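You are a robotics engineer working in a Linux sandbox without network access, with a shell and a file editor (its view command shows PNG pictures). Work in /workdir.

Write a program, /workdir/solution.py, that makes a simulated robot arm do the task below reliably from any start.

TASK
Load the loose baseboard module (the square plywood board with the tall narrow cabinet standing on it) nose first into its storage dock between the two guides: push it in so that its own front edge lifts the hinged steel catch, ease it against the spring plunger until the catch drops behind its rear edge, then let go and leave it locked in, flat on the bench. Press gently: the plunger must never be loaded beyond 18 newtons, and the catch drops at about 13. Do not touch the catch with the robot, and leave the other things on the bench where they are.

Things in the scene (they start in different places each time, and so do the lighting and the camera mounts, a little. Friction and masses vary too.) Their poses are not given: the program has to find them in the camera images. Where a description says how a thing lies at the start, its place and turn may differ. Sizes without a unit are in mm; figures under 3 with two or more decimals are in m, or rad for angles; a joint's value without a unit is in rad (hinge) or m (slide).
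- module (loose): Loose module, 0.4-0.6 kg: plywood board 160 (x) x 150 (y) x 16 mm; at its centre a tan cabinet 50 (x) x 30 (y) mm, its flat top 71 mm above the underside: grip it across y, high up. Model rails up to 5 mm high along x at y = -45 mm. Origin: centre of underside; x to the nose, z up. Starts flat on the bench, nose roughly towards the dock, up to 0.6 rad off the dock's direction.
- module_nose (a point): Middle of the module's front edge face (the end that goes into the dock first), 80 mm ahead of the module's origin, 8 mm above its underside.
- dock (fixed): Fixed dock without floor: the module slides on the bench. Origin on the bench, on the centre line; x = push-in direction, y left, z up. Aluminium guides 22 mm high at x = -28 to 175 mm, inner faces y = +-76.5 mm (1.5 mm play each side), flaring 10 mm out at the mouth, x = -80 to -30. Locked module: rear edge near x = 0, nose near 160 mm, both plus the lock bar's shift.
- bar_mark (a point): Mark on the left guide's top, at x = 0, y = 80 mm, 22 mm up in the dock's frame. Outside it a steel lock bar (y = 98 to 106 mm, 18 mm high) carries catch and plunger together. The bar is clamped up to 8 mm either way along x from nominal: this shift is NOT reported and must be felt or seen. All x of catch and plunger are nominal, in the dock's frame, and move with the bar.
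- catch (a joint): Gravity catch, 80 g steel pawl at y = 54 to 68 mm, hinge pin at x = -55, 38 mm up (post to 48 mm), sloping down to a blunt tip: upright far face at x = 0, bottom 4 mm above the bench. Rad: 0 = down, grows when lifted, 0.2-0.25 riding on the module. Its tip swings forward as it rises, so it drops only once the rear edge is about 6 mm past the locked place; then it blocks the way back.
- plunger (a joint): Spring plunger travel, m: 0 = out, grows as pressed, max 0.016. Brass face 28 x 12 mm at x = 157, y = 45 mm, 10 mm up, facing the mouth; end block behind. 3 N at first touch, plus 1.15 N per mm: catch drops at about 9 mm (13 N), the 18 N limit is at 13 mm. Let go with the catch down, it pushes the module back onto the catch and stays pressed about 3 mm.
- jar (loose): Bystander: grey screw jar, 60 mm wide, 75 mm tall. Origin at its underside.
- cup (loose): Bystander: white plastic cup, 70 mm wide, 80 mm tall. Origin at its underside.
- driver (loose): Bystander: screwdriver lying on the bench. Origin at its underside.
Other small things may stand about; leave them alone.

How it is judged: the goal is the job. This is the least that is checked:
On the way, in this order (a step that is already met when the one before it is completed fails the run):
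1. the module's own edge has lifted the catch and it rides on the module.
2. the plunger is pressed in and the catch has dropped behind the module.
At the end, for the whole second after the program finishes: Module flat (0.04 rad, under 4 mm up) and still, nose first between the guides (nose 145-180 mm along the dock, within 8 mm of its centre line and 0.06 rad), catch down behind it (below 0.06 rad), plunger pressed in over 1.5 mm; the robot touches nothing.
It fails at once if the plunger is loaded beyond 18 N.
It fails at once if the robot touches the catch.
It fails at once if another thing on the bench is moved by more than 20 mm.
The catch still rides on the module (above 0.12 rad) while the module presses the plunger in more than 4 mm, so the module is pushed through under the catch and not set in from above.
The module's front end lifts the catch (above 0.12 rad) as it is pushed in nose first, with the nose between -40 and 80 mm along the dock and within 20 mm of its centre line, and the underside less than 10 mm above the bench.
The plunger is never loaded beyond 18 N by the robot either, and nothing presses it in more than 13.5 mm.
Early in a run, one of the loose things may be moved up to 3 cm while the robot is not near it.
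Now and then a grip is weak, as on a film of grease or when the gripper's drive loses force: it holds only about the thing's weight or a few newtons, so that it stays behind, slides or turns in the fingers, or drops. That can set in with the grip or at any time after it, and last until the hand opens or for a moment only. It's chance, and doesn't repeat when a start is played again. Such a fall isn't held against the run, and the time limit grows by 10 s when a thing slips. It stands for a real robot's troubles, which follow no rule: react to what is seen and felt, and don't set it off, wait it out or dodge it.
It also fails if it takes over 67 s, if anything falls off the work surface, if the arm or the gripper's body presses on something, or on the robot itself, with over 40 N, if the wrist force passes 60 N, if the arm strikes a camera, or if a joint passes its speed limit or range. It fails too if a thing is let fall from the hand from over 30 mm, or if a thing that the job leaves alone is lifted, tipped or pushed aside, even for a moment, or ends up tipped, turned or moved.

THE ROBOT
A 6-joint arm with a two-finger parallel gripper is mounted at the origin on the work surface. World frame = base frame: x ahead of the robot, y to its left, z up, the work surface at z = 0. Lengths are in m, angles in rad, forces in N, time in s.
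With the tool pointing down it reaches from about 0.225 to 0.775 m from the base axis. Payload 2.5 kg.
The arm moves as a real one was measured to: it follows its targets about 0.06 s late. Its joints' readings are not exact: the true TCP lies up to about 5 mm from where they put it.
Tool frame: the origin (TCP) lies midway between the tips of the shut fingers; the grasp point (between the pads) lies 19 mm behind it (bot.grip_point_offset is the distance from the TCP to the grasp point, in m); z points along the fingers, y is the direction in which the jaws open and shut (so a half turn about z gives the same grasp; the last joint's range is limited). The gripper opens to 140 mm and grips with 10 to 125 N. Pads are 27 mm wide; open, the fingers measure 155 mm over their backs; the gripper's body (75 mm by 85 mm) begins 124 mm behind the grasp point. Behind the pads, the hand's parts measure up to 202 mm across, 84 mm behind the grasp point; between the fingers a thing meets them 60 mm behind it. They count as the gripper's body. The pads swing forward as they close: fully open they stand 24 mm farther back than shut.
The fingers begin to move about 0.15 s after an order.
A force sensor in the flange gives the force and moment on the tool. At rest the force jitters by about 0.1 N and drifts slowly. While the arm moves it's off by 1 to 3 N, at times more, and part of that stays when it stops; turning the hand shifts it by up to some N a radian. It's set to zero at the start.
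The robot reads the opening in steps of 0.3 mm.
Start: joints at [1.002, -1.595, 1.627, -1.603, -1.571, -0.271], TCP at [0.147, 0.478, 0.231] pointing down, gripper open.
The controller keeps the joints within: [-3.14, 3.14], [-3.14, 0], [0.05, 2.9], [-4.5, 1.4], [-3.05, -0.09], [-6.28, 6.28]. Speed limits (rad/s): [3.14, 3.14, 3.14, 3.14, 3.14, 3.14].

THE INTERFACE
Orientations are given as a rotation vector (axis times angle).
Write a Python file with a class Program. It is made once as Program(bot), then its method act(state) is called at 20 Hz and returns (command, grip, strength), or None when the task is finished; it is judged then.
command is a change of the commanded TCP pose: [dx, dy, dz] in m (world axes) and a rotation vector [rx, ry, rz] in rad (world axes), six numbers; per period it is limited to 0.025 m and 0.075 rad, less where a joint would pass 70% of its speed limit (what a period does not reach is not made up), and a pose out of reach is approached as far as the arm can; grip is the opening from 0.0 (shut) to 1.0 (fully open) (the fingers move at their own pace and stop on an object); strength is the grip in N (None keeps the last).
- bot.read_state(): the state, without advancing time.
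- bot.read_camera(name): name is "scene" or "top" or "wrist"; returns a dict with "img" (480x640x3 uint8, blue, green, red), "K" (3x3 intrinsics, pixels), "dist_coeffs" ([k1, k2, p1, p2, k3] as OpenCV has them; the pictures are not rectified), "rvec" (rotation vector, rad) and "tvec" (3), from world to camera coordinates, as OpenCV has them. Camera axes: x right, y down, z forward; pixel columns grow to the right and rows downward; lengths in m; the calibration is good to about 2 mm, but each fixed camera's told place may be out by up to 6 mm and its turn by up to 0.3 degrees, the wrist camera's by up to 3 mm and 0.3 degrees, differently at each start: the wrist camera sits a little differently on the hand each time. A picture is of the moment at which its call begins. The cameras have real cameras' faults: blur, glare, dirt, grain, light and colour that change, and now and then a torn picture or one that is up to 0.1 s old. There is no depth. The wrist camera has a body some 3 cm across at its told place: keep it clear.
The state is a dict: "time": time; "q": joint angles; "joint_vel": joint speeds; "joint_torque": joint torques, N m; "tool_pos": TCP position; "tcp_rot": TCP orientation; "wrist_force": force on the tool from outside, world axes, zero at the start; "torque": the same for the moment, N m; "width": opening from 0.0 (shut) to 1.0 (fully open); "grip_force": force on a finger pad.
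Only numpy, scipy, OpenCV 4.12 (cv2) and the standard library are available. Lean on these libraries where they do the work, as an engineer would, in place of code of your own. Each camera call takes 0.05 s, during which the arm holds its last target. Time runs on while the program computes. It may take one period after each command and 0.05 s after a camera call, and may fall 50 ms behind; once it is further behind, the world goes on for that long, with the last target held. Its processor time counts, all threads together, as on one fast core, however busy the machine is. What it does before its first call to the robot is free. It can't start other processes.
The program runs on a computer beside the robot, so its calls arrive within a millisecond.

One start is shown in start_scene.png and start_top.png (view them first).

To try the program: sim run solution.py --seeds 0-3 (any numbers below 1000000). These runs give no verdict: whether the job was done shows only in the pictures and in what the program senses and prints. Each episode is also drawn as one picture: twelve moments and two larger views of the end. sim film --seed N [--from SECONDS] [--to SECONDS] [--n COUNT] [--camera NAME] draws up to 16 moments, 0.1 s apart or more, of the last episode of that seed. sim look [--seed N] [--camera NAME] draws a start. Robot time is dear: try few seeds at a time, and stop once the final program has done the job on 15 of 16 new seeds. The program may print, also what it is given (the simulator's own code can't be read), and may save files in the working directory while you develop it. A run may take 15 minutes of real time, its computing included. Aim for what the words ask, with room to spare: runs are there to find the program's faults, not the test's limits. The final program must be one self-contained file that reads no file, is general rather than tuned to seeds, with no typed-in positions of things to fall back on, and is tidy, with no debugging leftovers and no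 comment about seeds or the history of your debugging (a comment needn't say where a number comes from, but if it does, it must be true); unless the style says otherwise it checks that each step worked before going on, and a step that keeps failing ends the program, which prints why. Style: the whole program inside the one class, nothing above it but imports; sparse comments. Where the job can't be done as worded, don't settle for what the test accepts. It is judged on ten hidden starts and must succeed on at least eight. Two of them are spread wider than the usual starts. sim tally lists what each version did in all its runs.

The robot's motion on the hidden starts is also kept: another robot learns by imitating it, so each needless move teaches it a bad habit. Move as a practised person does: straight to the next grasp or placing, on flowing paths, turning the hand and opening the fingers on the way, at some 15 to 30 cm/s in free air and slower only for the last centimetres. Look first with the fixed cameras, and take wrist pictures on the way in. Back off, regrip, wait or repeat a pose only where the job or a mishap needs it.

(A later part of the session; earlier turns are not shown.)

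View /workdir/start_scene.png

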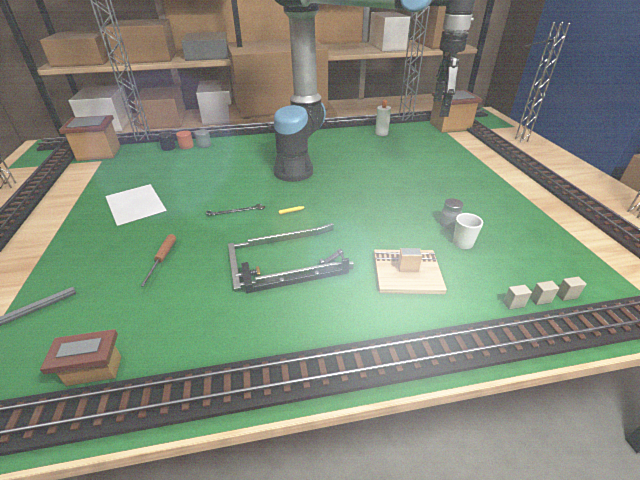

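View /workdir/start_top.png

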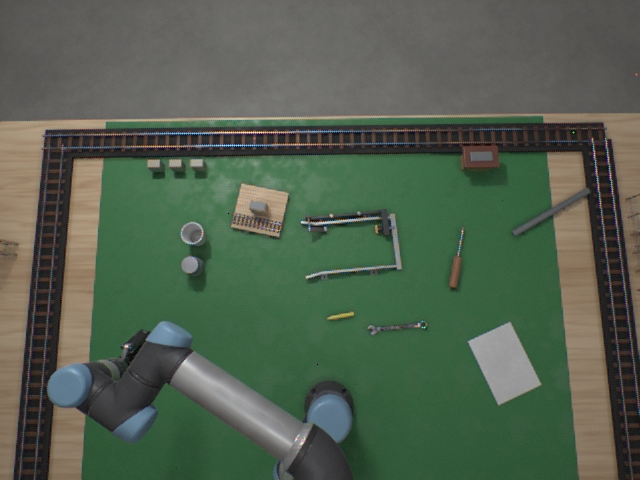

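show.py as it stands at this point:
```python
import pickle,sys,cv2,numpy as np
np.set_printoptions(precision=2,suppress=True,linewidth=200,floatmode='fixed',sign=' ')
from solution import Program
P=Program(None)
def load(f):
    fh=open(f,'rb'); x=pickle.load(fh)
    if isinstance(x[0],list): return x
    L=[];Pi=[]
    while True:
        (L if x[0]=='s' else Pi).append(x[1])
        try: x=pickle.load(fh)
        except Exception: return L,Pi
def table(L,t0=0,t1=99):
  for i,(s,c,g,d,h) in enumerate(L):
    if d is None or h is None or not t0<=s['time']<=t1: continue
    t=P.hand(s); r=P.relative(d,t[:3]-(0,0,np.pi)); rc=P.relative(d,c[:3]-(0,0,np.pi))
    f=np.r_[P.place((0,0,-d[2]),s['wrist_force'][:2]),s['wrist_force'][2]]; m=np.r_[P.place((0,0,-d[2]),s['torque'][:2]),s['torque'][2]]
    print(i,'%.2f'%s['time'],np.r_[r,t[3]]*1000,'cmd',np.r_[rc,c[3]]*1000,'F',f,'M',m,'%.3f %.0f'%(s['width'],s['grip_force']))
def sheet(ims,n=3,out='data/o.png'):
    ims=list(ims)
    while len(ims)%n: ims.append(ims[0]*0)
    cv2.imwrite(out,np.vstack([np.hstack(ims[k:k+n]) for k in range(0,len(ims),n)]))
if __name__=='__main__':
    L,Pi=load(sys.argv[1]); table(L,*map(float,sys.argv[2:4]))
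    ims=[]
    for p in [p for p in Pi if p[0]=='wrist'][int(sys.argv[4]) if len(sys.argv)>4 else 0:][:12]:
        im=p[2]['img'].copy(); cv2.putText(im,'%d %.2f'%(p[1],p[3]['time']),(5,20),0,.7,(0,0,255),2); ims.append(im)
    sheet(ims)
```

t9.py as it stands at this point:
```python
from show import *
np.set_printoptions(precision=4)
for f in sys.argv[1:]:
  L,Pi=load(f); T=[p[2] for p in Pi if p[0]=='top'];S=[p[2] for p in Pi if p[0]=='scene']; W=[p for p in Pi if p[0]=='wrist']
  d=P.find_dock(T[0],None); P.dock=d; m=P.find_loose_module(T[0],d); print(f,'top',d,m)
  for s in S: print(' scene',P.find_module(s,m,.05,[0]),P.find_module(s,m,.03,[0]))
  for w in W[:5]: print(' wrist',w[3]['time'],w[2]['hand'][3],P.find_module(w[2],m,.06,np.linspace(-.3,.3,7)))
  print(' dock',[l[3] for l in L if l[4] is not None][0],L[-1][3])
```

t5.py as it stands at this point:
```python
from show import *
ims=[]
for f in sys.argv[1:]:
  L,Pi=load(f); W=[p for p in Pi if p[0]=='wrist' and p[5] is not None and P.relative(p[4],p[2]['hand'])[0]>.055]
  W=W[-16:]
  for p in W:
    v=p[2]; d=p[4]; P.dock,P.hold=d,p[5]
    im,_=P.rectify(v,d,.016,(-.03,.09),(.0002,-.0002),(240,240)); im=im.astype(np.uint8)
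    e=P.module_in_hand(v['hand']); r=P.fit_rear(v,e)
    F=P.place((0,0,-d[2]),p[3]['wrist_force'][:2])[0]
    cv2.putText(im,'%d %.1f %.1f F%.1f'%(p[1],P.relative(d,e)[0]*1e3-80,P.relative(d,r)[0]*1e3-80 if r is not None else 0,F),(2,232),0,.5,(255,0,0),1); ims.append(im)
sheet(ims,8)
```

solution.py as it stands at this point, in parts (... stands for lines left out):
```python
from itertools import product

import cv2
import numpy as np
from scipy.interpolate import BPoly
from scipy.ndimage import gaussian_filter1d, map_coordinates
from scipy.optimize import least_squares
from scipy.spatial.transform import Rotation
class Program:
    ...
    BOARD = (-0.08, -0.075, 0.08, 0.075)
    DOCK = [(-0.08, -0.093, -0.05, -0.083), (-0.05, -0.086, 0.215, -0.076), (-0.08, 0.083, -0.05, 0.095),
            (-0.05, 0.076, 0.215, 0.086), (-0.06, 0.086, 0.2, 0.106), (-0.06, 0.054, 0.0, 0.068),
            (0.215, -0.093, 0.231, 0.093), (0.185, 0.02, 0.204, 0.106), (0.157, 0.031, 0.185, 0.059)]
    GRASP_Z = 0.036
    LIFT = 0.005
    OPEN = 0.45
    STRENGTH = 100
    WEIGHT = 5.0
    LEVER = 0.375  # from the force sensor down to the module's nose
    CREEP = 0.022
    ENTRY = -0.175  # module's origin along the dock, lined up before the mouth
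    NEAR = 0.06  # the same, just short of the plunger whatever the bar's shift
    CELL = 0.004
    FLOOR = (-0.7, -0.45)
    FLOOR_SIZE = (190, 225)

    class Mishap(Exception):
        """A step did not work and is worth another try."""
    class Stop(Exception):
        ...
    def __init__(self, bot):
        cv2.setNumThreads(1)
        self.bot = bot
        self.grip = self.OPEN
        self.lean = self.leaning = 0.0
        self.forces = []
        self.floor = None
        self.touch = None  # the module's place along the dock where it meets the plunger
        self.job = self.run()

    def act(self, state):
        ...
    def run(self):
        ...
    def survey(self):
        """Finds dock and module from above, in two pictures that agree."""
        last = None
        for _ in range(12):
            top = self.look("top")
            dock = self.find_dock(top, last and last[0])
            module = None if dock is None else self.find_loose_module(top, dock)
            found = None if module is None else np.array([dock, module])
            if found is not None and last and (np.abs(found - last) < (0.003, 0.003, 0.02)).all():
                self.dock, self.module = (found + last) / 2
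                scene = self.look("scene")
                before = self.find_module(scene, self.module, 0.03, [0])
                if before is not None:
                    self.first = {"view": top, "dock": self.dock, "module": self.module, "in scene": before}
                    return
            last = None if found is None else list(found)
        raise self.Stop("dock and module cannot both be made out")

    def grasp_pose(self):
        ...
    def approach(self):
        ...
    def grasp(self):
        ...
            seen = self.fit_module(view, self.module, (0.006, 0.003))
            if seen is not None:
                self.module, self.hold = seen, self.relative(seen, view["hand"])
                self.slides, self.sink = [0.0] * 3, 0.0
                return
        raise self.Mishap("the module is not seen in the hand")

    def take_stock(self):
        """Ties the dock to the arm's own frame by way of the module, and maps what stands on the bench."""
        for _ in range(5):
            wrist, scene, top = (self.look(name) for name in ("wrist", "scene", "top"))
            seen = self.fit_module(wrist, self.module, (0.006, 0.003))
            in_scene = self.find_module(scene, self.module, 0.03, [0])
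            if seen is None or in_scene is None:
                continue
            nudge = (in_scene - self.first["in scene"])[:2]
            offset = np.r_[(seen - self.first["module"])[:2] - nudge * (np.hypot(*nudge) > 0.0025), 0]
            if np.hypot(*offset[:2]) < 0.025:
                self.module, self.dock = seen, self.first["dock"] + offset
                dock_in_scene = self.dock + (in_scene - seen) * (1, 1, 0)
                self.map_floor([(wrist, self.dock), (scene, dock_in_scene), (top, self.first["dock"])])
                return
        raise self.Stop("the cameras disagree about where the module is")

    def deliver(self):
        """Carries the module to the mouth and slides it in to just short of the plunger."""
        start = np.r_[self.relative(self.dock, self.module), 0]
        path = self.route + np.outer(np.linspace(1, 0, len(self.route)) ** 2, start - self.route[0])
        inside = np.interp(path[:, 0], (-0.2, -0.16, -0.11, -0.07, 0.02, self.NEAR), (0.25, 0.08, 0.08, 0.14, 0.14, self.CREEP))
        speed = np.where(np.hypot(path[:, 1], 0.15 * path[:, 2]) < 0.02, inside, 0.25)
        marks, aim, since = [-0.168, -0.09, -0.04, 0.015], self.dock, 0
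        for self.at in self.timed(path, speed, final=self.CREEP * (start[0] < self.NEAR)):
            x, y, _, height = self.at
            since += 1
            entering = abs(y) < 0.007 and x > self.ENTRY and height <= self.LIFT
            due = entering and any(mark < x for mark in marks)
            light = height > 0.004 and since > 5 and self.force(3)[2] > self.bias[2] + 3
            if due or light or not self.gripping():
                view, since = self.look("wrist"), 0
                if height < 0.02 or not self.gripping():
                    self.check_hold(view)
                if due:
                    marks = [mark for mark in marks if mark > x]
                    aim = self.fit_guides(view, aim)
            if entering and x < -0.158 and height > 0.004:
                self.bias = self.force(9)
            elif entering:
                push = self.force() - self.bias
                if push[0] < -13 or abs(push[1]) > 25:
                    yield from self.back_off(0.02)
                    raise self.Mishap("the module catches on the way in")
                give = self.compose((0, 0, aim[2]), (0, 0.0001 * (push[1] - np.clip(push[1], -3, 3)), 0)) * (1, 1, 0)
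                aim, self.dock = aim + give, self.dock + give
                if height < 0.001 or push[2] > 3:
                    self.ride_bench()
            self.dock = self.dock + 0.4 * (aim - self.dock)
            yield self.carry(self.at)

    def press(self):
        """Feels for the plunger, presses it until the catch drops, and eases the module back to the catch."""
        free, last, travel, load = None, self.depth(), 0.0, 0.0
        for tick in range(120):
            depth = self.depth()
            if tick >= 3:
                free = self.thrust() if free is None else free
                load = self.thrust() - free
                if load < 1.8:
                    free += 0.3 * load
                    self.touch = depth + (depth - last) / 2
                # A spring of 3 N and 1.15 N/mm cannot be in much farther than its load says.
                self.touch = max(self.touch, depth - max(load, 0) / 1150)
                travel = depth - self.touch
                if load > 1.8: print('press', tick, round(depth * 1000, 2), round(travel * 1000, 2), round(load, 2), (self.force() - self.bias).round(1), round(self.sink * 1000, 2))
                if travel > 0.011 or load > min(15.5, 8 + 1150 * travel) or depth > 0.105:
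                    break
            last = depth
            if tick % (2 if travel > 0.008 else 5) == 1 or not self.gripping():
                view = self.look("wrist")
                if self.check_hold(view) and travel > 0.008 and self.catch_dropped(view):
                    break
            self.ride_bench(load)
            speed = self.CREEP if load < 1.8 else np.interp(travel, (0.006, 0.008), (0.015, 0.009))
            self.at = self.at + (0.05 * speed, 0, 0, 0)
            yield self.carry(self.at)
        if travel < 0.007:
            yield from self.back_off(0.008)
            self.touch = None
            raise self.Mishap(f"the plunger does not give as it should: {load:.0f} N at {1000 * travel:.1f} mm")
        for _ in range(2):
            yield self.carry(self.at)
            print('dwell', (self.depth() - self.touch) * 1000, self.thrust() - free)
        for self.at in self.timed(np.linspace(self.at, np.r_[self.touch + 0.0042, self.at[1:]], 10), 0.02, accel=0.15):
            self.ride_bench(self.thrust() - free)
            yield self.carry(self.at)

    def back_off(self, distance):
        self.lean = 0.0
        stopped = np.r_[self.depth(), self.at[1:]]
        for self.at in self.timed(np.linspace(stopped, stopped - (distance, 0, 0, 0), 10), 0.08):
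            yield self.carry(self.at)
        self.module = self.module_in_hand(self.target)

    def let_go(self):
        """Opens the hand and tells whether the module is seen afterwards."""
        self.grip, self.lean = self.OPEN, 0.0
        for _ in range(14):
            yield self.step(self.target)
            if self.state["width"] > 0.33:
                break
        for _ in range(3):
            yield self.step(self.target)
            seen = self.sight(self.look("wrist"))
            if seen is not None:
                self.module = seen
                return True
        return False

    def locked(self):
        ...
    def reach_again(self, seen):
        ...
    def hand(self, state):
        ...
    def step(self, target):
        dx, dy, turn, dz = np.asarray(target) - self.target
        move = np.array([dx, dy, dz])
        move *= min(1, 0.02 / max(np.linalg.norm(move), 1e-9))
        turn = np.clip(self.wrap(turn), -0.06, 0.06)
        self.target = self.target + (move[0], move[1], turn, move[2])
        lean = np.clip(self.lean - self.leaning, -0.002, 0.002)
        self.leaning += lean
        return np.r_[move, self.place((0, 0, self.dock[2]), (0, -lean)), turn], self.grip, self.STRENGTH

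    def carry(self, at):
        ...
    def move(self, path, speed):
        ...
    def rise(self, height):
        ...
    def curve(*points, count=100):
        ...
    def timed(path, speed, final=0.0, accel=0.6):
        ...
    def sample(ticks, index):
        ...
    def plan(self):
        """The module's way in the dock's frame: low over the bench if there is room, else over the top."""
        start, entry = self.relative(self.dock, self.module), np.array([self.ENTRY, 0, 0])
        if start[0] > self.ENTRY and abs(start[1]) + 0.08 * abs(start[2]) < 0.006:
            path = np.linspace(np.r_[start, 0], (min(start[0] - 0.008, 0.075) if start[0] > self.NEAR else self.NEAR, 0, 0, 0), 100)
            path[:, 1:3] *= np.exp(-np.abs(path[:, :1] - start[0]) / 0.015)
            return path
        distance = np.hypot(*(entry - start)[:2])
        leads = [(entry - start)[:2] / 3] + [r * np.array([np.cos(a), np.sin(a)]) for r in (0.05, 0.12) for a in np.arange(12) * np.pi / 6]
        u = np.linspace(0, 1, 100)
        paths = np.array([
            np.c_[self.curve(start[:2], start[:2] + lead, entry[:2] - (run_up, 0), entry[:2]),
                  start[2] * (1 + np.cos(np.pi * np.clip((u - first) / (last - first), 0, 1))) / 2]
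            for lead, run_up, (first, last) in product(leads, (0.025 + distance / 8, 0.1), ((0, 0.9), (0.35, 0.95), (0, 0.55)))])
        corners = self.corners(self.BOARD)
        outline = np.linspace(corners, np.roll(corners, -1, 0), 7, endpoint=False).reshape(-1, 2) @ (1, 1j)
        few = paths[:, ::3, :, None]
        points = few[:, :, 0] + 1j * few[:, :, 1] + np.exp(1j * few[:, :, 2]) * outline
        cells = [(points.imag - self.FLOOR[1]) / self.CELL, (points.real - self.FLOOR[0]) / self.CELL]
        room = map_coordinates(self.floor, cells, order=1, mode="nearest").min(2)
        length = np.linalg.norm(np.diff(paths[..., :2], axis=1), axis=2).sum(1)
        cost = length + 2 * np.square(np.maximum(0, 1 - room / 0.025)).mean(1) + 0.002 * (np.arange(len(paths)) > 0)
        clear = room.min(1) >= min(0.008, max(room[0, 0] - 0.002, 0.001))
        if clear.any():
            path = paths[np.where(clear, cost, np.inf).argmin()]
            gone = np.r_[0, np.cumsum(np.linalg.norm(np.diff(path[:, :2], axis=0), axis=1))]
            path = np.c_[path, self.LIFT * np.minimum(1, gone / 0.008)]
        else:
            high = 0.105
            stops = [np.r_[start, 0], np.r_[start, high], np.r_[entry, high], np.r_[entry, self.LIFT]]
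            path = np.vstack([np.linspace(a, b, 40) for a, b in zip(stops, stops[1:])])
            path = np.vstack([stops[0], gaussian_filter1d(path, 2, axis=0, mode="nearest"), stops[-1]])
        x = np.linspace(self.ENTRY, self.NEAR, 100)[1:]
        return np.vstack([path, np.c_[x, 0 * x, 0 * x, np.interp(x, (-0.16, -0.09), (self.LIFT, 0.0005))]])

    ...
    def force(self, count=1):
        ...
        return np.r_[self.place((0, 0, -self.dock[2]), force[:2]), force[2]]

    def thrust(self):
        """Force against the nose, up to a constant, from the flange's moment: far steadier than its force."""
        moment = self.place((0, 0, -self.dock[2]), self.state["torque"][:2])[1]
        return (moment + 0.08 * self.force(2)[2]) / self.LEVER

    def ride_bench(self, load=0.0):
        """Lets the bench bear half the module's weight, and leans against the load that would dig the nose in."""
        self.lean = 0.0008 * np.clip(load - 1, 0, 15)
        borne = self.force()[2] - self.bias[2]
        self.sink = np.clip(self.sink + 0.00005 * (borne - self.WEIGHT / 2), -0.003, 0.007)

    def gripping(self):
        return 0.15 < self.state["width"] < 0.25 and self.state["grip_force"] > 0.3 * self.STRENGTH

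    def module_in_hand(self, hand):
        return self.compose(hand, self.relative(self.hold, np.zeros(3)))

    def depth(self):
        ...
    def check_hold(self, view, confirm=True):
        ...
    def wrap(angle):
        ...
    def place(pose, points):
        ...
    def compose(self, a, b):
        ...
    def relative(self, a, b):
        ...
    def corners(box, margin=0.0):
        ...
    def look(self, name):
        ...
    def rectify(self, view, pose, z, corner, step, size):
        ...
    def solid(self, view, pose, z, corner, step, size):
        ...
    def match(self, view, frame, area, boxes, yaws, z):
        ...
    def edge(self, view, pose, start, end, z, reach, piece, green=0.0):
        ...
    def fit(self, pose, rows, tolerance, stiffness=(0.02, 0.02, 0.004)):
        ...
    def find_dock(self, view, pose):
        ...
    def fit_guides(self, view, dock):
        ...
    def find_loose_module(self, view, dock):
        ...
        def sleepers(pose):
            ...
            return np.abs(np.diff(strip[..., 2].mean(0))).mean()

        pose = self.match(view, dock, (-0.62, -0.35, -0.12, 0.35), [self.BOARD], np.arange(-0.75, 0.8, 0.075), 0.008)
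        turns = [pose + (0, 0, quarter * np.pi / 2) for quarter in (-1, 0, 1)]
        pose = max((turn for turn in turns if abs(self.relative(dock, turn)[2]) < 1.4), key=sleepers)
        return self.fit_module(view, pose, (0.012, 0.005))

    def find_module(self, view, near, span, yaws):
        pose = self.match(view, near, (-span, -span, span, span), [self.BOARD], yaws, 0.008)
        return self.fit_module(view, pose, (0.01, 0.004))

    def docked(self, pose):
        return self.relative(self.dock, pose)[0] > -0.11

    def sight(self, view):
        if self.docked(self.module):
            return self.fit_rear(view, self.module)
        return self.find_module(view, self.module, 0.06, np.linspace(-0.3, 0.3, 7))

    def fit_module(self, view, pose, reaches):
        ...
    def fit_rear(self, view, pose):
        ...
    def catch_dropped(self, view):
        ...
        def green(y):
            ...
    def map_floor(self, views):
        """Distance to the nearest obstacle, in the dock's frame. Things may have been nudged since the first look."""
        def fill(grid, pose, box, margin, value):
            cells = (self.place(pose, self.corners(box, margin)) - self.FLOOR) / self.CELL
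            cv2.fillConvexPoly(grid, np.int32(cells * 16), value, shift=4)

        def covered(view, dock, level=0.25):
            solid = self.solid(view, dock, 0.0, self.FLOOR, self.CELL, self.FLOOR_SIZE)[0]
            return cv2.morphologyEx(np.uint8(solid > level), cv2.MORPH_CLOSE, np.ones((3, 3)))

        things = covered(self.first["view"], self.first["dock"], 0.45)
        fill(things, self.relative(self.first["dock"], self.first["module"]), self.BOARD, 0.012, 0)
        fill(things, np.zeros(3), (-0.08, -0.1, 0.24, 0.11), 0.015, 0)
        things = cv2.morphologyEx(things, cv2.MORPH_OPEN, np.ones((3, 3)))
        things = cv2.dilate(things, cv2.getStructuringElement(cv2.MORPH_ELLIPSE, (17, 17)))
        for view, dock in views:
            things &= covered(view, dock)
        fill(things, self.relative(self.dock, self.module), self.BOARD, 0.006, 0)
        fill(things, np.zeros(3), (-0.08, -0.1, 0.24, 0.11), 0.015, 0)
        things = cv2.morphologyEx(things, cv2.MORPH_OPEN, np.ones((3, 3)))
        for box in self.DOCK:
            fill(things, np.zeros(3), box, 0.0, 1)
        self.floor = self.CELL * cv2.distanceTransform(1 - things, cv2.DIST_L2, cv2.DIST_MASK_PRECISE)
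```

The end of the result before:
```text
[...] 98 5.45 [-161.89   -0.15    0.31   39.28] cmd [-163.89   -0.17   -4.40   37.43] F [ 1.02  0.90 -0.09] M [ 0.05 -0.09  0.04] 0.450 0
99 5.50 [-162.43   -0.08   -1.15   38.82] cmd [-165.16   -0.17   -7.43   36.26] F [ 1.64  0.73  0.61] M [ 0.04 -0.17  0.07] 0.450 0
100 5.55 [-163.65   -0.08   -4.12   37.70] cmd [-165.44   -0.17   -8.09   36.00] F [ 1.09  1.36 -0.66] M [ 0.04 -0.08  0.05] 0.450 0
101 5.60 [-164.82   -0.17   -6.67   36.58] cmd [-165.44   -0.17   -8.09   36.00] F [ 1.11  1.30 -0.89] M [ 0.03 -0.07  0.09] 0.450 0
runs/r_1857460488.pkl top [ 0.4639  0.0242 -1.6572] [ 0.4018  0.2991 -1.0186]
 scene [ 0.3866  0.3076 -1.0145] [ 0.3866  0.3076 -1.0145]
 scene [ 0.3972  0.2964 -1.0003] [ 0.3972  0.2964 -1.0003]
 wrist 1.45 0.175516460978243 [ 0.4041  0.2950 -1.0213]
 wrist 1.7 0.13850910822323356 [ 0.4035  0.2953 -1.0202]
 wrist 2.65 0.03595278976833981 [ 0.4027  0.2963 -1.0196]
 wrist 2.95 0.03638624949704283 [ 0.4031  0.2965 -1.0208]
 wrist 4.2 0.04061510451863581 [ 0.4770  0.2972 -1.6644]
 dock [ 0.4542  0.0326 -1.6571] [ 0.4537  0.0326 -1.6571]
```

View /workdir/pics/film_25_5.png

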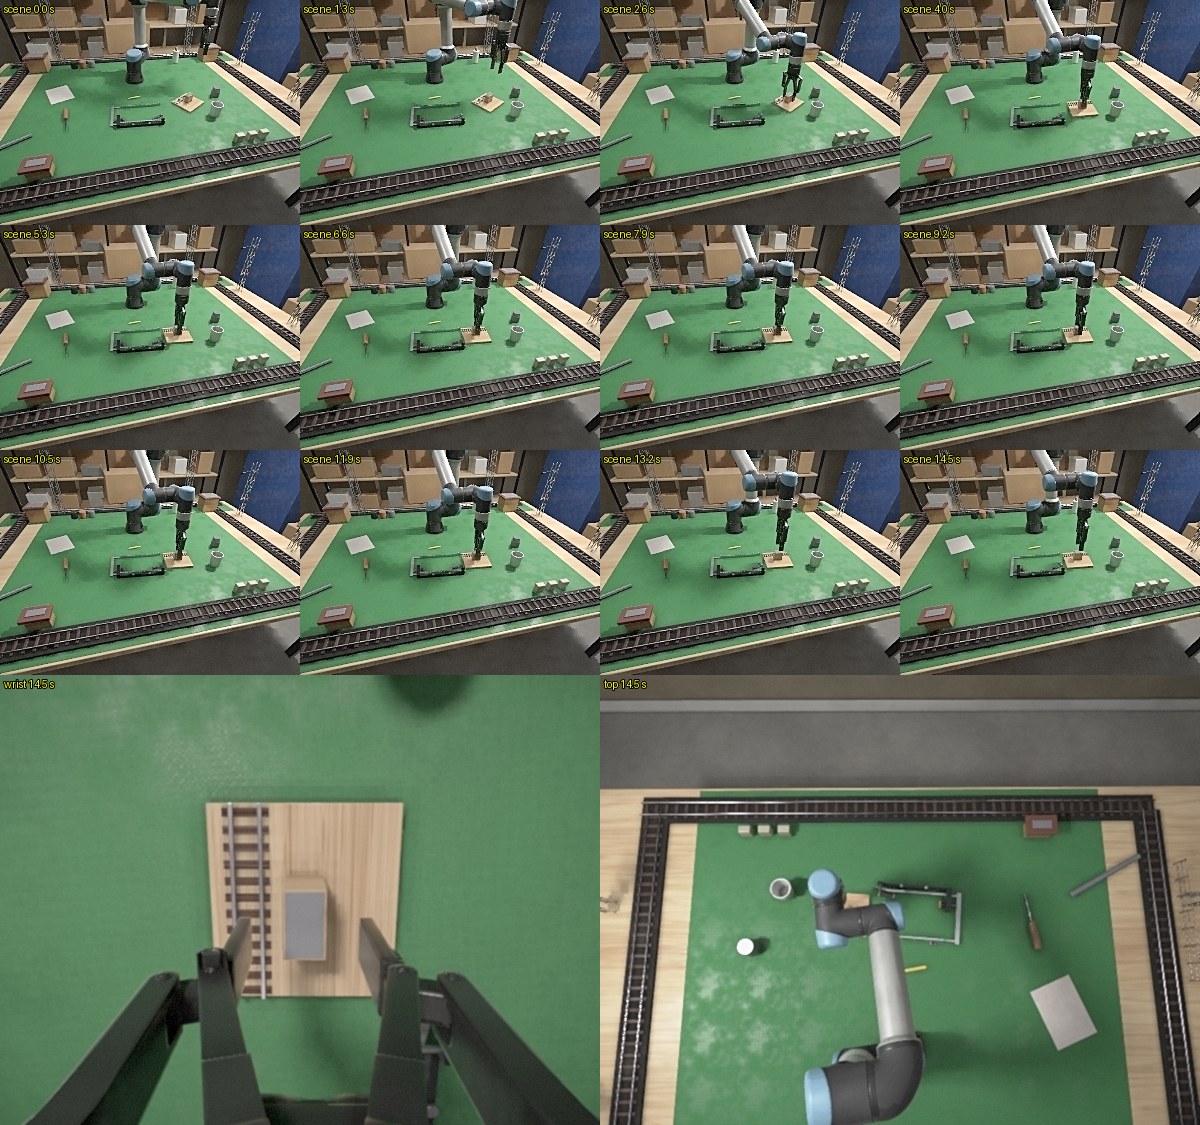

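```bash
cd /workdir; python3 - <<'E'
s=open('solution.py').read()
def between(a,b,new):
    global s
    i=s.index(a); j=s.index(b,i); s=s[:i]+new+s[j:]
def rep(a,b):
    global s
    assert s.count(a)==1,(a,s.count(a)); s=s.replace(a,b)
between('''                scene = self.look("scene")
                before''','''            last = None if found''','''                self.first = {"top": top, "scene": [self.look("scene") for _ in range(2)], "dock": self.dock, "module": self.module}
                return
''')
between("    def take_stock","    def deliver",'''    def take_stock(self):
        """Ties the dock to the arm's own frame by way of the module, and maps what stands on the bench."""
        for attempt in range(6):
            wrist, scene, top = (self.look(name) for name in ("wrist", "scene", "top"))
            seen = self.fit_module(wrist, self.module, (0.006, 0.003))
            if seen is None:
                continue
            before = self.first["scene"][attempt % 2]
            place = self.match(before, self.first["module"], (-0.03, -0.03, 0.03, 0.03), [self.BOARD], [0], 0.008)
            nudge, likeness = self.register(before, scene, place, seen[2] - place[2])
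            offset = np.r_[(seen - self.first["module"])[:2] - nudge, 0]
            print('stock', nudge, likeness, offset)
            if likeness > 0.35 and np.hypot(*offset[:2]) < 0.025:
                self.module, self.dock = seen, self.first["dock"] + offset
                dock_in_scene = self.first["dock"] + place - self.first["module"]
                self.map_floor([(wrist, self.dock), (scene, dock_in_scene), (top, self.first["dock"])])
                return
        raise self.Stop("the cameras disagree about where the module is")

''')
s=s.replace('self.first["view"]','self.first["top"]')
between("    def find_module(","    def docked",'''    def register(self, before, now, place, turn):
        """How far the module was nudged between two pictures of one fixed camera, and how alike they are."""
        def relief(view, pose, half):
            image = self.rectify(view, pose, 0.016, (-half / 1000,) * 2, (0.001, 0.001), (2 * half, 2 * half))[0]
            red = np.log(image[..., 2] + 20)
            return np.tanh(8 * (cv2.GaussianBlur(red, (0, 0), 2) - cv2.GaussianBlur(red, (0, 0), 7)))

        turned = place + (0, 0, turn)
        score = cv2.matchTemplate(relief(now, turned, 135), relief(before, place, 95), cv2.TM_CCOEFF_NORMED)
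        _, likeness, _, cell = cv2.minMaxLoc(score)
        return self.place((0, 0, turned[2]), (np.array(cell) - 40) / 1000), likeness

''')
rep("        return self.find_module(view, self.module, 0.06, np.linspace(-0.3, 0.3, 7))","""        pose = self.match(view, self.module, (-0.06, -0.06, 0.06, 0.06), [self.BOARD], np.linspace(-0.3, 0.3, 7), 0.012)
        return self.fit_module(view, pose, (0.01, 0.004))""")
open('solution.py','w').write(s)
E
cat > t9.py <<'E'
from show import *
import glob,time
np.set_printoptions(precision=1)
for f in sys.argv[1:] or sorted(glob.glob('runs/r_1?????????.pkl')):
  L,Pi=load(f); T=[p[2] for p in Pi if p[0]=='top'];S=[p[2] for p in Pi if p[0]=='scene']; W=[p for p in Pi if p[0]=='wrist']
  for p in Pi: p[2].setdefault('width',p[3]['width'])
  d=P.find_dock(T[0],None); P.dock=d; m=P.find_loose_module(T[0],d)
  k=[i for i,p in enumerate(Pi) if p[0]=='scene'][-1]; w=Pi[k-1]; seen=P.fit_module(w[2],w[6],(.006,.003))
  t=time.time(); place=P.match(S[0],m,(-.03,-.03,.03,.03),[P.BOARD],[0],.008); n,l=P.register(S[0],S[-1],place,seen[2]-place[2]); t=time.time()-t
  dock=d+np.r_[(seen-m)[:2]-n,0]
  print(f,'place',(place-m)*1e3,'nudge',n*1e3,round(l,2),'off',(dock-d)*1e3,'err vs final',P.relative(L[-1][3],dock)*1e3,round(t,3))
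E
python3 t9.py
```

```text
runs/r_1796583840.pkl place [  3.7 -10.6   0.0] nudge [ 0.0  0.0] 0.8 off [  3.0 -17.1   0.0] err vs final [-3.6  0.9  3.4] 0.02
runs/r_1796586929.pkl place [ 9.7 -2.5  0.0] nudge [20.5 -8.4] 0.77 off [ 0.7 -0.5  0.0] err vs final [-0.6  3.5  9.4] 0.02
runs/r_1796617820.pkl place [ 0.0  0.0  0.0] nudge [ 14.3  10.5] 0.85 off [-6.1 -8.9  0.0] err vs final [-0.7  2.3  4.4] 0.019
runs/r_1837361094.pkl place [ 0.0  0.0  0.0] nudge [ 14.3  10.5] 0.85 off [-6.1 -8.9  0.0] err vs final [ 0.1  2.3  4.2] 0.022
runs/r_1837361114.pkl place [ 9.7 -2.5  0.0] nudge [20.5 -8.4] 0.77 off [ 0.7 -0.5  0.0] err vs final [-0.3  3.8 10.7] 0.019
runs/r_1857424558.pkl place [-6.4  3.0  0.0] nudge [ 0.0  0.0] 0.73 off [ 5.0 -2.7  0.0] err vs final [ 0.0  0.1  0.4] 0.019
runs/r_1857425043.pkl place [ 6.1  3.6  0.0] nudge [ 0.0  0.0] 0.85 off [ 2.9 -2.8  0.0] err vs final [ 0.0  2.2  7.4] 0.02
runs/r_1857430431.pkl place [-0.3  5.0  0.0] nudge [ 0.0  0.0] 0.8 off [ 1.6 -4.0  0.0] err vs final [-0.0  3.0  0.9] 0.019
runs/r_1857460488.pkl place [-13.8   3.3   0.0] nudge [ 0.0  0.0] 0.58 off [ 0.9 -2.8  0.0] err vs final [10.2 12.0 -0.1] 0.019
```

```bash
cd /workdir; python3 - <<'E'
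s=open('solution.py').read()
def between(a,b,new):
    global s
    i=s.index(a); j=s.index(b,i); s=s[:i]+new+s[j:]
def rep(a,b):
    global s
    assert s.count(a)==1,(a,s.count(a)); s=s.replace(a,b)
between("    def ride_bench(","    def gripping",'''    def ride_bench(self, load=0.0):
        """Lets the bench bear half the module's weight, and enough of any thrust to keep the rear edge down."""
        excess = self.force()[2] - self.bias[2] - self.WEIGHT / 2 - 0.4 * max(load, 0)
        self.sink = np.clip(self.sink + 0.00005 * excess, -0.003, 0.007)

''')
rep('''        lean = np.clip(self.lean - self.leaning, -0.002, 0.002)
        self.leaning += lean
        return np.r_[move, self.place((0, 0, self.dock[2]), (0, -lean)), turn], self.grip''','''        return np.r_[move, 0, 0, turn], self.grip''')
rep("        self.lean = self.leaning = 0.0\n","")
rep("self.grip, self.lean = self.OPEN, 0.0","self.grip = self.OPEN")
rep("        self.lean = 0.0\n","")
rep("STRENGTH = 100","STRENGTH = 120")
rep("NEAR = 0.06 ","NEAR = 0.062 ")
rep('''np.hypot(*offset[:2]) < 0.025:
                self.module, self.dock = seen, self.first["dock"] + offset
''','''np.hypot(*offset[:2]) < 0.03:
                twist = np.clip(seen[2] - self.first["module"][2], -0.005, 0.005)
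                way = self.first["dock"] + offset - (*seen[:2], 0)
                self.module, self.dock = seen, self.compose((*seen[:2], twist), way)
''')
rep('''[(wrist, self.dock), (scene, dock_in_scene), (top, self.first["dock"])]''','''[(wrist, self.dock, 1), (scene, dock_in_scene, 5), (top, self.first["dock"], 1)]''')
rep('''        for view, dock in views:
            things &= covered(view, dock)''','''        for view, dock, doubt in views:
            things &= cv2.dilate(covered(view, dock), np.ones((doubt, doubt)))''')
rep('''                if push[0] < -13 or abs(push[1]) > 25:
                    yield from self.back_off(0.02)
''','''                if push[0] < -10 or abs(push[1]) > 25:
                    # A corner that meets the end of a guide twists the hand towards that guide.
                    aside = -0.008 * np.sign(self.state["torque"][2]) * (x < -0.125)
                    yield from self.back_off(0.02)
                    self.dock = self.compose(self.dock, (0, aside, 0))
''')
rep("if travel > 0.011 or load > min(15.5,","if travel > self.press_limit or load > min(17.5,")
rep("        for _ in range(2):\n            yield self.carry(self.at)\n","        self.press_limit = min(self.press_limit + 0.0004, 0.0118)\n        for _ in range(2):\n            yield self.carry(self.at)\n")
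rep("        self.floor = None\n","        self.floor = None\n        self.press_limit = 0.011\n")
rep("abs(start[1]) + 0.08 * abs(start[2]) < 0.006:","(start[0] > -0.16 or abs(start[1]) + 0.08 * abs(start[2]) < 0.006):")
open('solution.py','w').write(s)
E
cat solution.py wrap.txt > dev.py; sim run dev.py --seeds 5,7,0 | grep -v "^    slip True -\?0\.[0-2]"
```

```text
seed 5: ran (20.88 s, 0.08 s of it while the program computed)
  peaks (forces smoothed over 0.04 s; joint_speed as a share of its limit): {'wrist_N': 18.28, 'joint_speed': 0.39}
  printed:
    LOG runs/r_1876958117.pkl
    stock [0. 0.] 0.6251440048217773 [ 0.0009 -0.0028  0.    ]
    guides -0.166 [0. 0. 0.] 0 0 0
    guides -0.085 [-0.0002  1.8965 -0.106 ] 4 4 8
    guides -0.037 [-0.0002 -0.1791  0.0259] 8 8 16
    guides 0.019 [ 0.0126 -0.4178 -2.4076] 16 16 32
    press 10 71.4 0.39 3.78 [-5.4 -2.1  4.8] 0.13
    press 11 72.14 1.13 4.73 [-6.3 -2.5  5.5] 0.17
    press 12 72.6 1.59 10.07 [-12.5  -4.2   9.3] 0.22
    rest None [ 0.0645 -0.      0.0008]
    Gripping again: the plunger does not give as it should: 10 N at 1.6 mm
    guides 0.064 [ 0.0135 -0.2761 -0.4101] 26 26 52
    press 15 71.36 0.36 4.16 [-6.1 -1.   5.2] 0.79
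    press 16 72.1 1.11 4.88 [-5.7 -1.7  5.4] 0.84
    press 17 72.56 1.57 10.47 [-12.5  -3.    9.9] 0.89
    rest None [ 0.0645  0.     -0.0002]
    Gripping again: the plunger does not give as it should: 10 N at 1.6 mm
    guides 0.064 [ 0.0139  0.3858 -0.0616] 26 26 52
    press 15 71.36 0.31 4.52 [-6.6 -2.   6.4] 0.85
    press 16 72.13 1.07 5.34 [-6.9 -2.2  6. ] 0.96
    press 17 72.57 1.52 10.76 [-13.2  -3.3   9.7] 1.02
    rest None [ 0.0645  0.     -0.0003]
    Gripping again: the plunger does not give as it should: 11 N at 1.5 mm
    guides 0.064 [0.0136 0.3939 0.1711] 26 26 52
    press 15 71.34 0.33 4.73 [-7.4 -1.2  6.2] 0.76
    press 16 72.09 1.08 5.77 [-8.  -2.   6.9] 0.85
    press 17 72.55 1.54 11.08 [-13.4  -3.2  10.3] 0.95
    rest None [ 0.0645 -0.     -0.    ]
    Gripping again: the plunger does not give as it should: 11 N at 1.5 mm
    guides 0.064 [ 0.0136  0.3139 -0.135 ] 26 26 52
    press 15 71.31 0.35 4.09 [-6.9 -0.8  6.3] 0.75
    press 16 72.07 1.11 4.9 [-6.7 -0.5  6.2] 0.86
    slip True -0.51 -0.0003
    press 17 72.52 1.56 10.32 [-12.7  -2.7   9.9] 0.94
    rest None [ 0.0644 -0.     -0.0001]
    Gripping again: the plunger does not give as it should: 10 N at 1.6 mm
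    Stopped: five grasps did not do it: the plunger does not give as it should: 10 N at 1.6 mm
seed 7: ran (12.55 s, 0.05 s of it while the program computed)
  peaks (forces smoothed over 0.04 s; joint_speed as a share of its limit): {'wrist_N': 23.23, 'joint_speed': 0.23}
  printed:
    LOG runs/r_1876958108.pkl
    stock [0. 0.] 0.7927471995353699 [ 0.0016 -0.004   0.    ]
    slip True -5.24 -0.0005
    guides -0.163 [0. 0. 0.] 0 0 0
    guides -0.087 [ 0.0002 -1.9534 -0.5547] 4 4 8
    guides -0.033 [ 0.0001 -0.5878 -2.6696] 7 8 15
    guides 0.016 [ 0.0102 -0.443  -2.7024] 15 16 31
    press 14 75.67 0.31 3.83 [-6.2 -0.8  4.8] 0.06
    press 15 76.51 1.15 4.69 [-6.4 -1.7  4.9] 0.1
    press 16 77.22 1.86 5.47 [-7.  -1.5  5. ] 0.13
    press 17 78.01 2.65 6.35 [-7.5 -1.5  5.4] 0.14
    press 18 78.49 3.12 6.92 [-8.1 -0.4  5.6] 0.16
    press 19 79.11 3.75 7.68 [-9.3 -1.7  6.6] 0.18
    press 20 79.76 4.4 8.43 [-10.2  -1.7   7.1] 0.23
    press 21 80.42 5.05 9.25 [-10.6  -1.9   7.4] 0.29
    press 22 81.08 5.71 10.32 [-11.4  -1.9   8.4] 0.35
    press 23 81.58 6.22 10.66 [-12.   -2.2   7.7] 0.43
    press 24 82.22 6.86 11.02 [-12.4  -2.4   7.4] 0.48
    press 25 82.83 7.47 11.77 [-13.4  -2.4   7.8] 0.5
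    press 26 83.38 8.01 12.34 [-14.2  -2.8   7.7] 0.53
    press 27 83.84 8.48 12.78 [-15.2  -2.7   7.9] 0.54
    gap 0.0888991 0.30008402
    press 28 84.23 8.87 14.15 [-16.3  -3.    8.8] 0.56
    press 29 84.52 9.15 14.03 [-16.7  -3.1   8.5] 0.59
    slip True -0.31 0.0013
    gap 0.069633976 0.29865152
    press 30 84.84 9.47 14.52 [-17.3  -3.1   8.2] 0.61
    press 31 85.14 9.77 14.96 [-17.4  -3.5   9.5] 0.6
    slip True -0.68 0.0015
    gap 0.056070942 0.29659206
    press 32 85.56 10.2 15.68 [-18.2  -4.1   9.8] 0.66
    press 33 85.85 10.49 15.88 [-17.9  -4.5  10. ] 0.71
    slip True -0.39 0.0014
    gap 0.06706958 0.29735318
    press 34 86.26 10.89 16.39 [-18.4  -4.6   9.7] 0.76
    press 35 86.54 11.18 16.58 [-18.5  -5.2   9.8] 0.8
    dwell 11.522380076469718 16.8424792386283
    dwell 11.614227918104916 17.157030597262654
    rest 0.0753636157339427 [ 0.078  -0.0004 -0.0006]
    The module is locked in its dock.
seed 0: ran (13.6 s)
  peaks (forces smoothed over 0.04 s; joint_speed as a share of its limit): {'wrist_N': 18.01, 'joint_speed': 0.35}
  printed:
    LOG runs/r_1876958119.pkl
    stock [0. 0.] 0.7812970876693726 [-0.0041 -0.0079  0.    ]
    guides -0.167 [0. 0. 0.] 0 0 0
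    guides -0.086 [ 0.0003 -1.1637 -0.5119] 4 4 8
    guides -0.039 [-0.0001 -0.6073 -3.7586] 8 8 16
    guides 0.017 [ 0.0129 -0.2365  0.6619] 15 16 31
    press 21 83.52 0.47 3.6 [-4.9 -0.9  4.8] 0.32
    press 22 84.35 1.3 4.4 [-6.1 -1.1  5.3] 0.36
    press 23 84.84 1.79 4.75 [-6.8 -0.4  4.8] 0.41
    press 24 85.47 2.42 5.26 [-7.1 -1.3  5. ] 0.43
    press 25 86.12 3.07 5.83 [-7.8 -1.6  5.1] 0.45
    press 26 86.76 3.71 6.5 [-8.5 -1.7  4.9] 0.46
    press 27 87.49 4.44 7.81 [-9.6 -1.9  6.5] 0.45
    press 28 87.97 4.92 8.34 [-9.3 -2.2  6.8] 0.49
    press 29 88.6 5.55 8.95 [-10.2  -2.4   6.6] 0.54
    press 30 89.25 6.2 9.59 [-10.5  -2.7   6.8] 0.57
    press 31 89.89 6.84 10.42 [-12.1  -2.8   7.4] 0.59
    slip True -0.32 0.0008
    press 32 90.51 7.46 11.69 [-13.6  -3.3   8.3] 0.63
    press 33 90.89 7.84 12.03 [-13.5  -3.1   8.6] 0.69
    press 34 91.36 8.31 12.39 [-13.6  -3.2   8. ] 0.75
    press 35 91.77 8.72 12.76 [-14.6  -3.8   7.8] 0.78
    slip True -0.47 0.0014
    gap 0.011949605 0.36761108
    press 36 92.12 9.06 13.41 [-15.9  -3.4   8.4] 0.79
    press 37 92.4 9.34 13.7 [-15.7  -3.8   8.3] 0.81
    slip True -0.5 0.0012
    gap -0.008445579 0.36877826
    press 38 92.71 9.66 14.25 [-15.9  -3.4   8.9] 0.83
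    press 39 93.0 9.95 14.55 [-15.9  -3.7   8.7] 0.87
    slip True -0.54 0.0013
    gap -0.027772238 0.36801824
    press 40 93.46 10.41 15.17 [-17.5  -4.3   9. ] 0.88
    press 41 93.74 10.69 15.51 [-17.7  -4.3   9.6] 0.91
    slip True -0.6 0.0013
    gap 0.26071188 0.36601043
    dwell 11.07390094332679 15.90341709215049
    dwell 11.070178993671394 15.875511475678197
    rest 0.08305144703582434 [ 0.0861 -0.0004 -0.0014]
    The module is locked in its dock.
seed 0 drawn, picture: /workdir/pics/film_28_0.png
seed 5 drawn, picture: /workdir/pics/film_28_5.png
seed 7 drawn, picture: /workdir/pics/film_28_7.png
3 run
```

```bash
cd /workdir; cat > t5.py <<'E'
from show import *
ims=[]
for f in sys.argv[1:]:
  L,Pi=load(f); W=[p for p in Pi if p[0]=='wrist' and p[5] is not None and P.relative(p[4],p[2]['hand'])[0]>.055]
  W=W[:1]+W[-7:]
  for p in W:
    v=p[2]; d=p[4]; P.dock,P.hold=d,p[5]
    im,_=P.rectify(v,d,.016,(-.025,.09),(.0002,-.0002),(240,240)); im=im.astype(np.uint8)
    e=P.module_in_hand(v['hand']); r=P.fit_rear(v,e)
    F=P.place((0,0,-d[2]),p[3]['wrist_force'][:2])[0]
    cv2.putText(im,'%d %.1f %.1f F%.1f'%(p[1],P.relative(d,e)[0]*1e3-80,P.relative(d,r)[0]*1e3-80 if r is not None else 0,F),(2,232),0,.5,(255,0,0),1); ims.append(im)
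sheet(ims,8)
E
python3 t5.py runs/r_1876958108.pkl runs/r_1876958119.pkl runs/r_1857430431.pkl runs/r_1857425043.pkl; cp data/o.png data/o2.png
cat > probe3.py <<'E'
import numpy as np, pickle, time
E
sed -n '/^import cv2/,$p' solution.py > /tmp/b.py; (echo "from itertools import product"; cat /tmp/b.py; cat <<'E'

_B=Program
class Program(_B):
    def run(self):
        import pickle,time
        self.target=self.hand(self.state); self.survey(); out=[]
        for at in ((.215,.045,-np.pi/2),):
            g=np.r_[self.compose(self.dock,at),.06]; g[2]=self.target[2]+self.wrap(g[2]+np.pi-self.target[2])
            g[:2]=self.place(self.dock,(.215,.045-.03)); self.grip=1
            yield from self.move(self.curve(self.target,g+(0,0,0,.17),g+(0,0,0,.1),g),.4)
            for i in range(5): yield self.step(g)
            out+=[self.look('wrist') for i in range(4)]
        pickle.dump((self.dock,out),open('data/rod_%d.pkl'%(time.time()*1000),'wb'))
E
) > probe3.py; sim run probe3.py --seeds 5,7; python3 - <<'E'
from show import *
import glob
ims=[]
for f in sorted(glob.glob('data/rod_*.pkl')):
    d,o=pickle.load(open(f,'rb')); print(d); im=np.mean([v['img'] for v in o],0).astype(np.uint8)
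    ims.append(cv2.resize(im[110:290,220:420],None,fx=4.5,fy=4.5,interpolation=cv2.INTER_CUBIC))
sheet(ims,2)
E
```

View /workdir/data/o.png

View /workdir/data/o2.png

```text
seed 5: ran (5.0 s, 0.1 s of it while the program computed)
  peaks (forces smoothed over 0.04 s; joint_speed as a share of its limit): {'wrist_N': 1.31, 'joint_speed': 0.37}
seed 7: ran (5.15 s, 0.05 s of it while the program computed)
  peaks (forces smoothed over 0.04 s; joint_speed as a share of its limit): {'wrist_N': 1.55, 'joint_speed': 0.34}
seed 5 drawn, picture: /workdir/pics/film_30_5.png
seed 7 drawn, picture: /workdir/pics/film_30_7.png
2 run
[ 0.57 -0.02 -1.68]
[ 0.46  0.02 -1.66]
```

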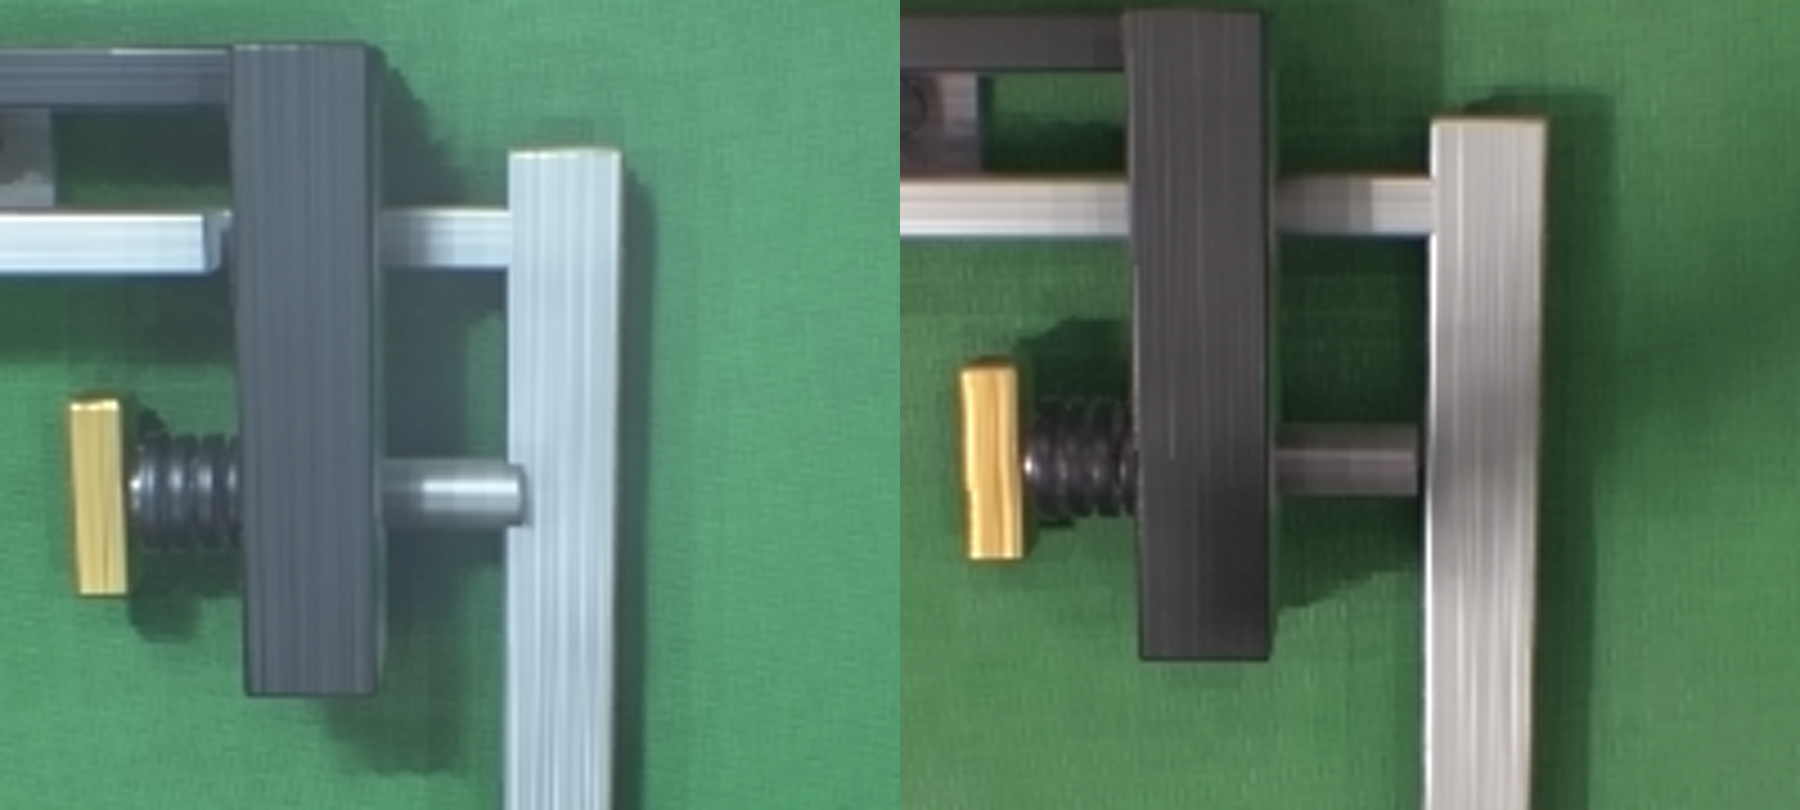

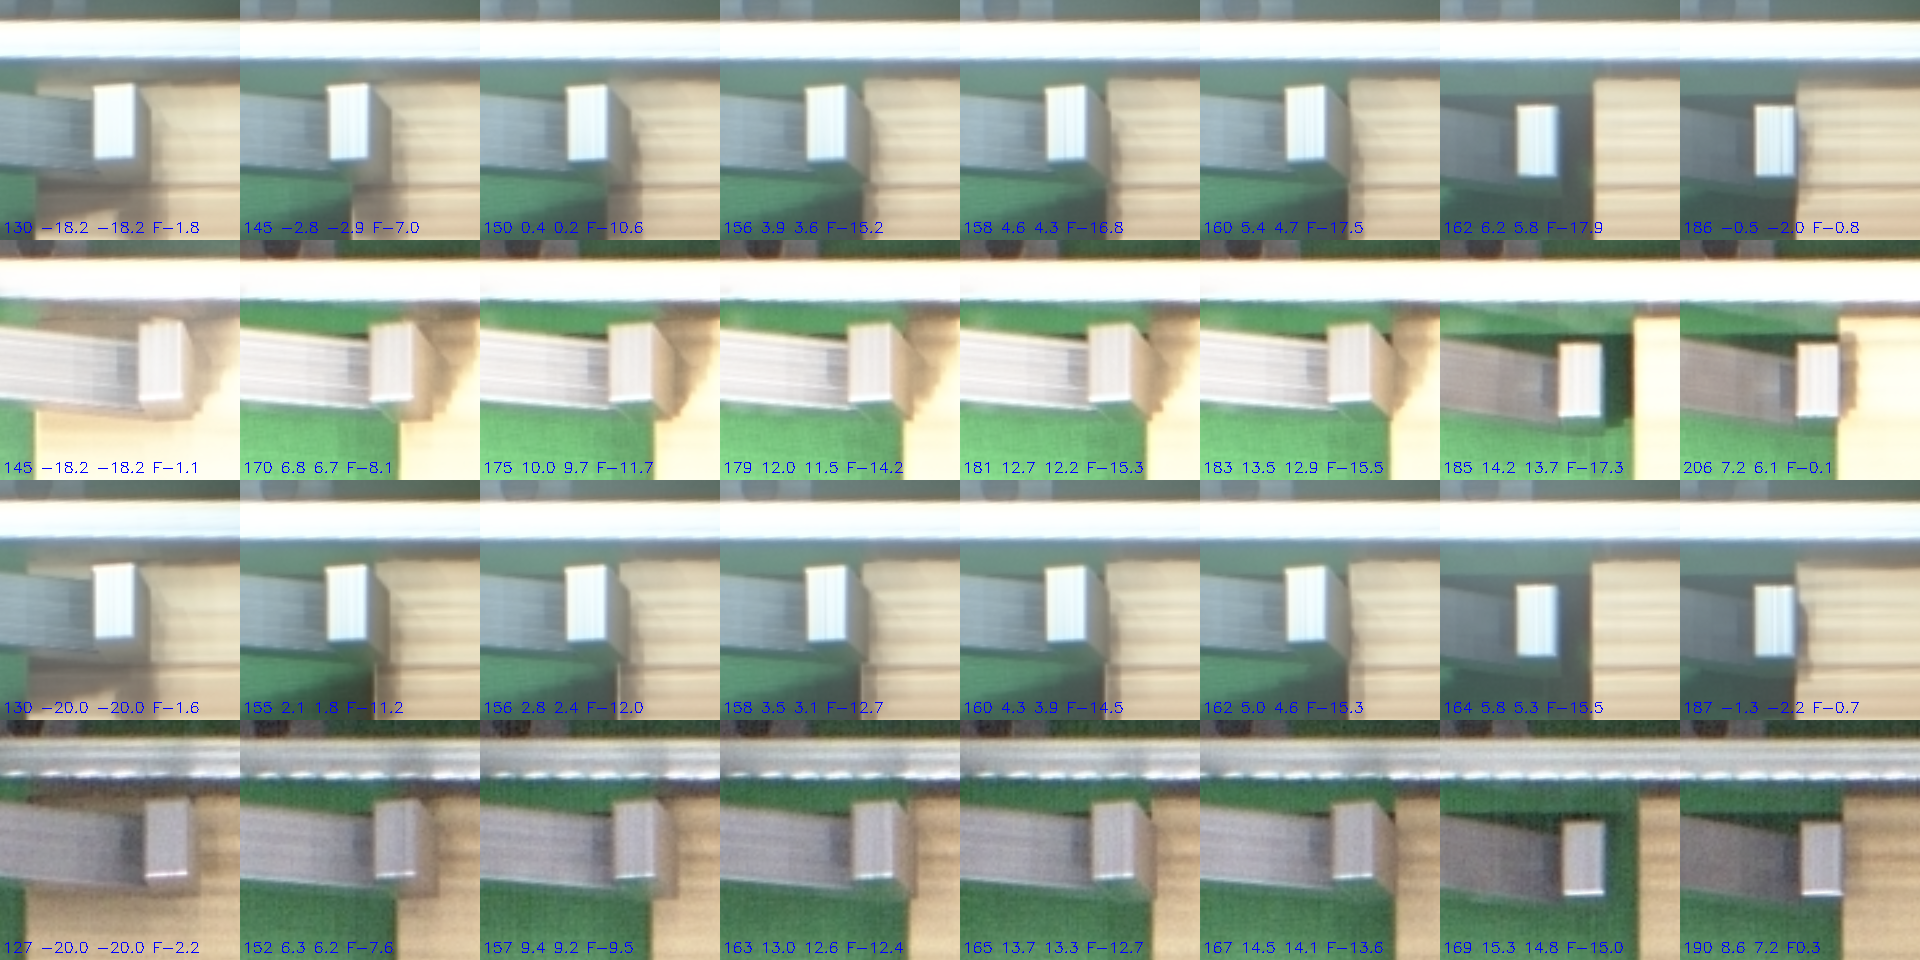

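```bash
cd /workdir; cat > t10.py <<'E'
from show import *
for f,touch in (('1876958108',75.4),('1876958119',83.05),('1857430431',74.5),('1857425043',84.4),('1857424558',81.2),('1837361094',78.8),('1796583840',72.6),('1796617820',78.5)):
  L,Pi=load(f'runs/r_{f}.pkl'); ref=None; out=[]
  for p in Pi:
    if p[0]!='wrist' or p[5] is None: continue
    v=p[2]; v.setdefault('width',.194); P.dock,P.hold=p[4],p[5]; x=P.relative(P.dock,P.module_in_hand(v['hand']))[0]*1e3-touch
    if x<6.5: continue
    im=P.rectify(v,P.dock,.016,(touch/1e3-.097,.048),(.001,.001),(22,27))[0]
    if ref is None: ref=im
    out.append('%.1f:%.2f'%(x,cv2.matchTemplate(im,ref,cv2.TM_CCOEFF_NORMED)[0,0]))
  print(f,*out)
E
python3 t10.py
```

```text
1876958108 8.5:1.00 9.2:1.00 10.0:1.00 10.8:0.54
1876958119 6.9:1.00 8.9:1.00 9.7:1.00 10.4:0.99 11.2:0.38
1857430431 7.6:1.00 8.3:1.00 9.0:1.00 9.8:0.99 10.5:0.99 11.3:0.55
1857425043 8.6:1.00 9.3:0.99 10.1:0.98 10.9:0.35
1857424558 6.8:1.00 8.8:0.99 9.6:0.99 10.4:0.78 11.1:0.36
1837361094 8.2:1.00 9.0:1.00 9.7:1.00 10.4:1.00 11.0:1.00
1796583840 6.6:1.00 7.7:1.00 8.7:0.99 10.3:0.46
1796617820 6.6:1.00 7.6:1.00 8.6:1.00 9.7:0.99
```

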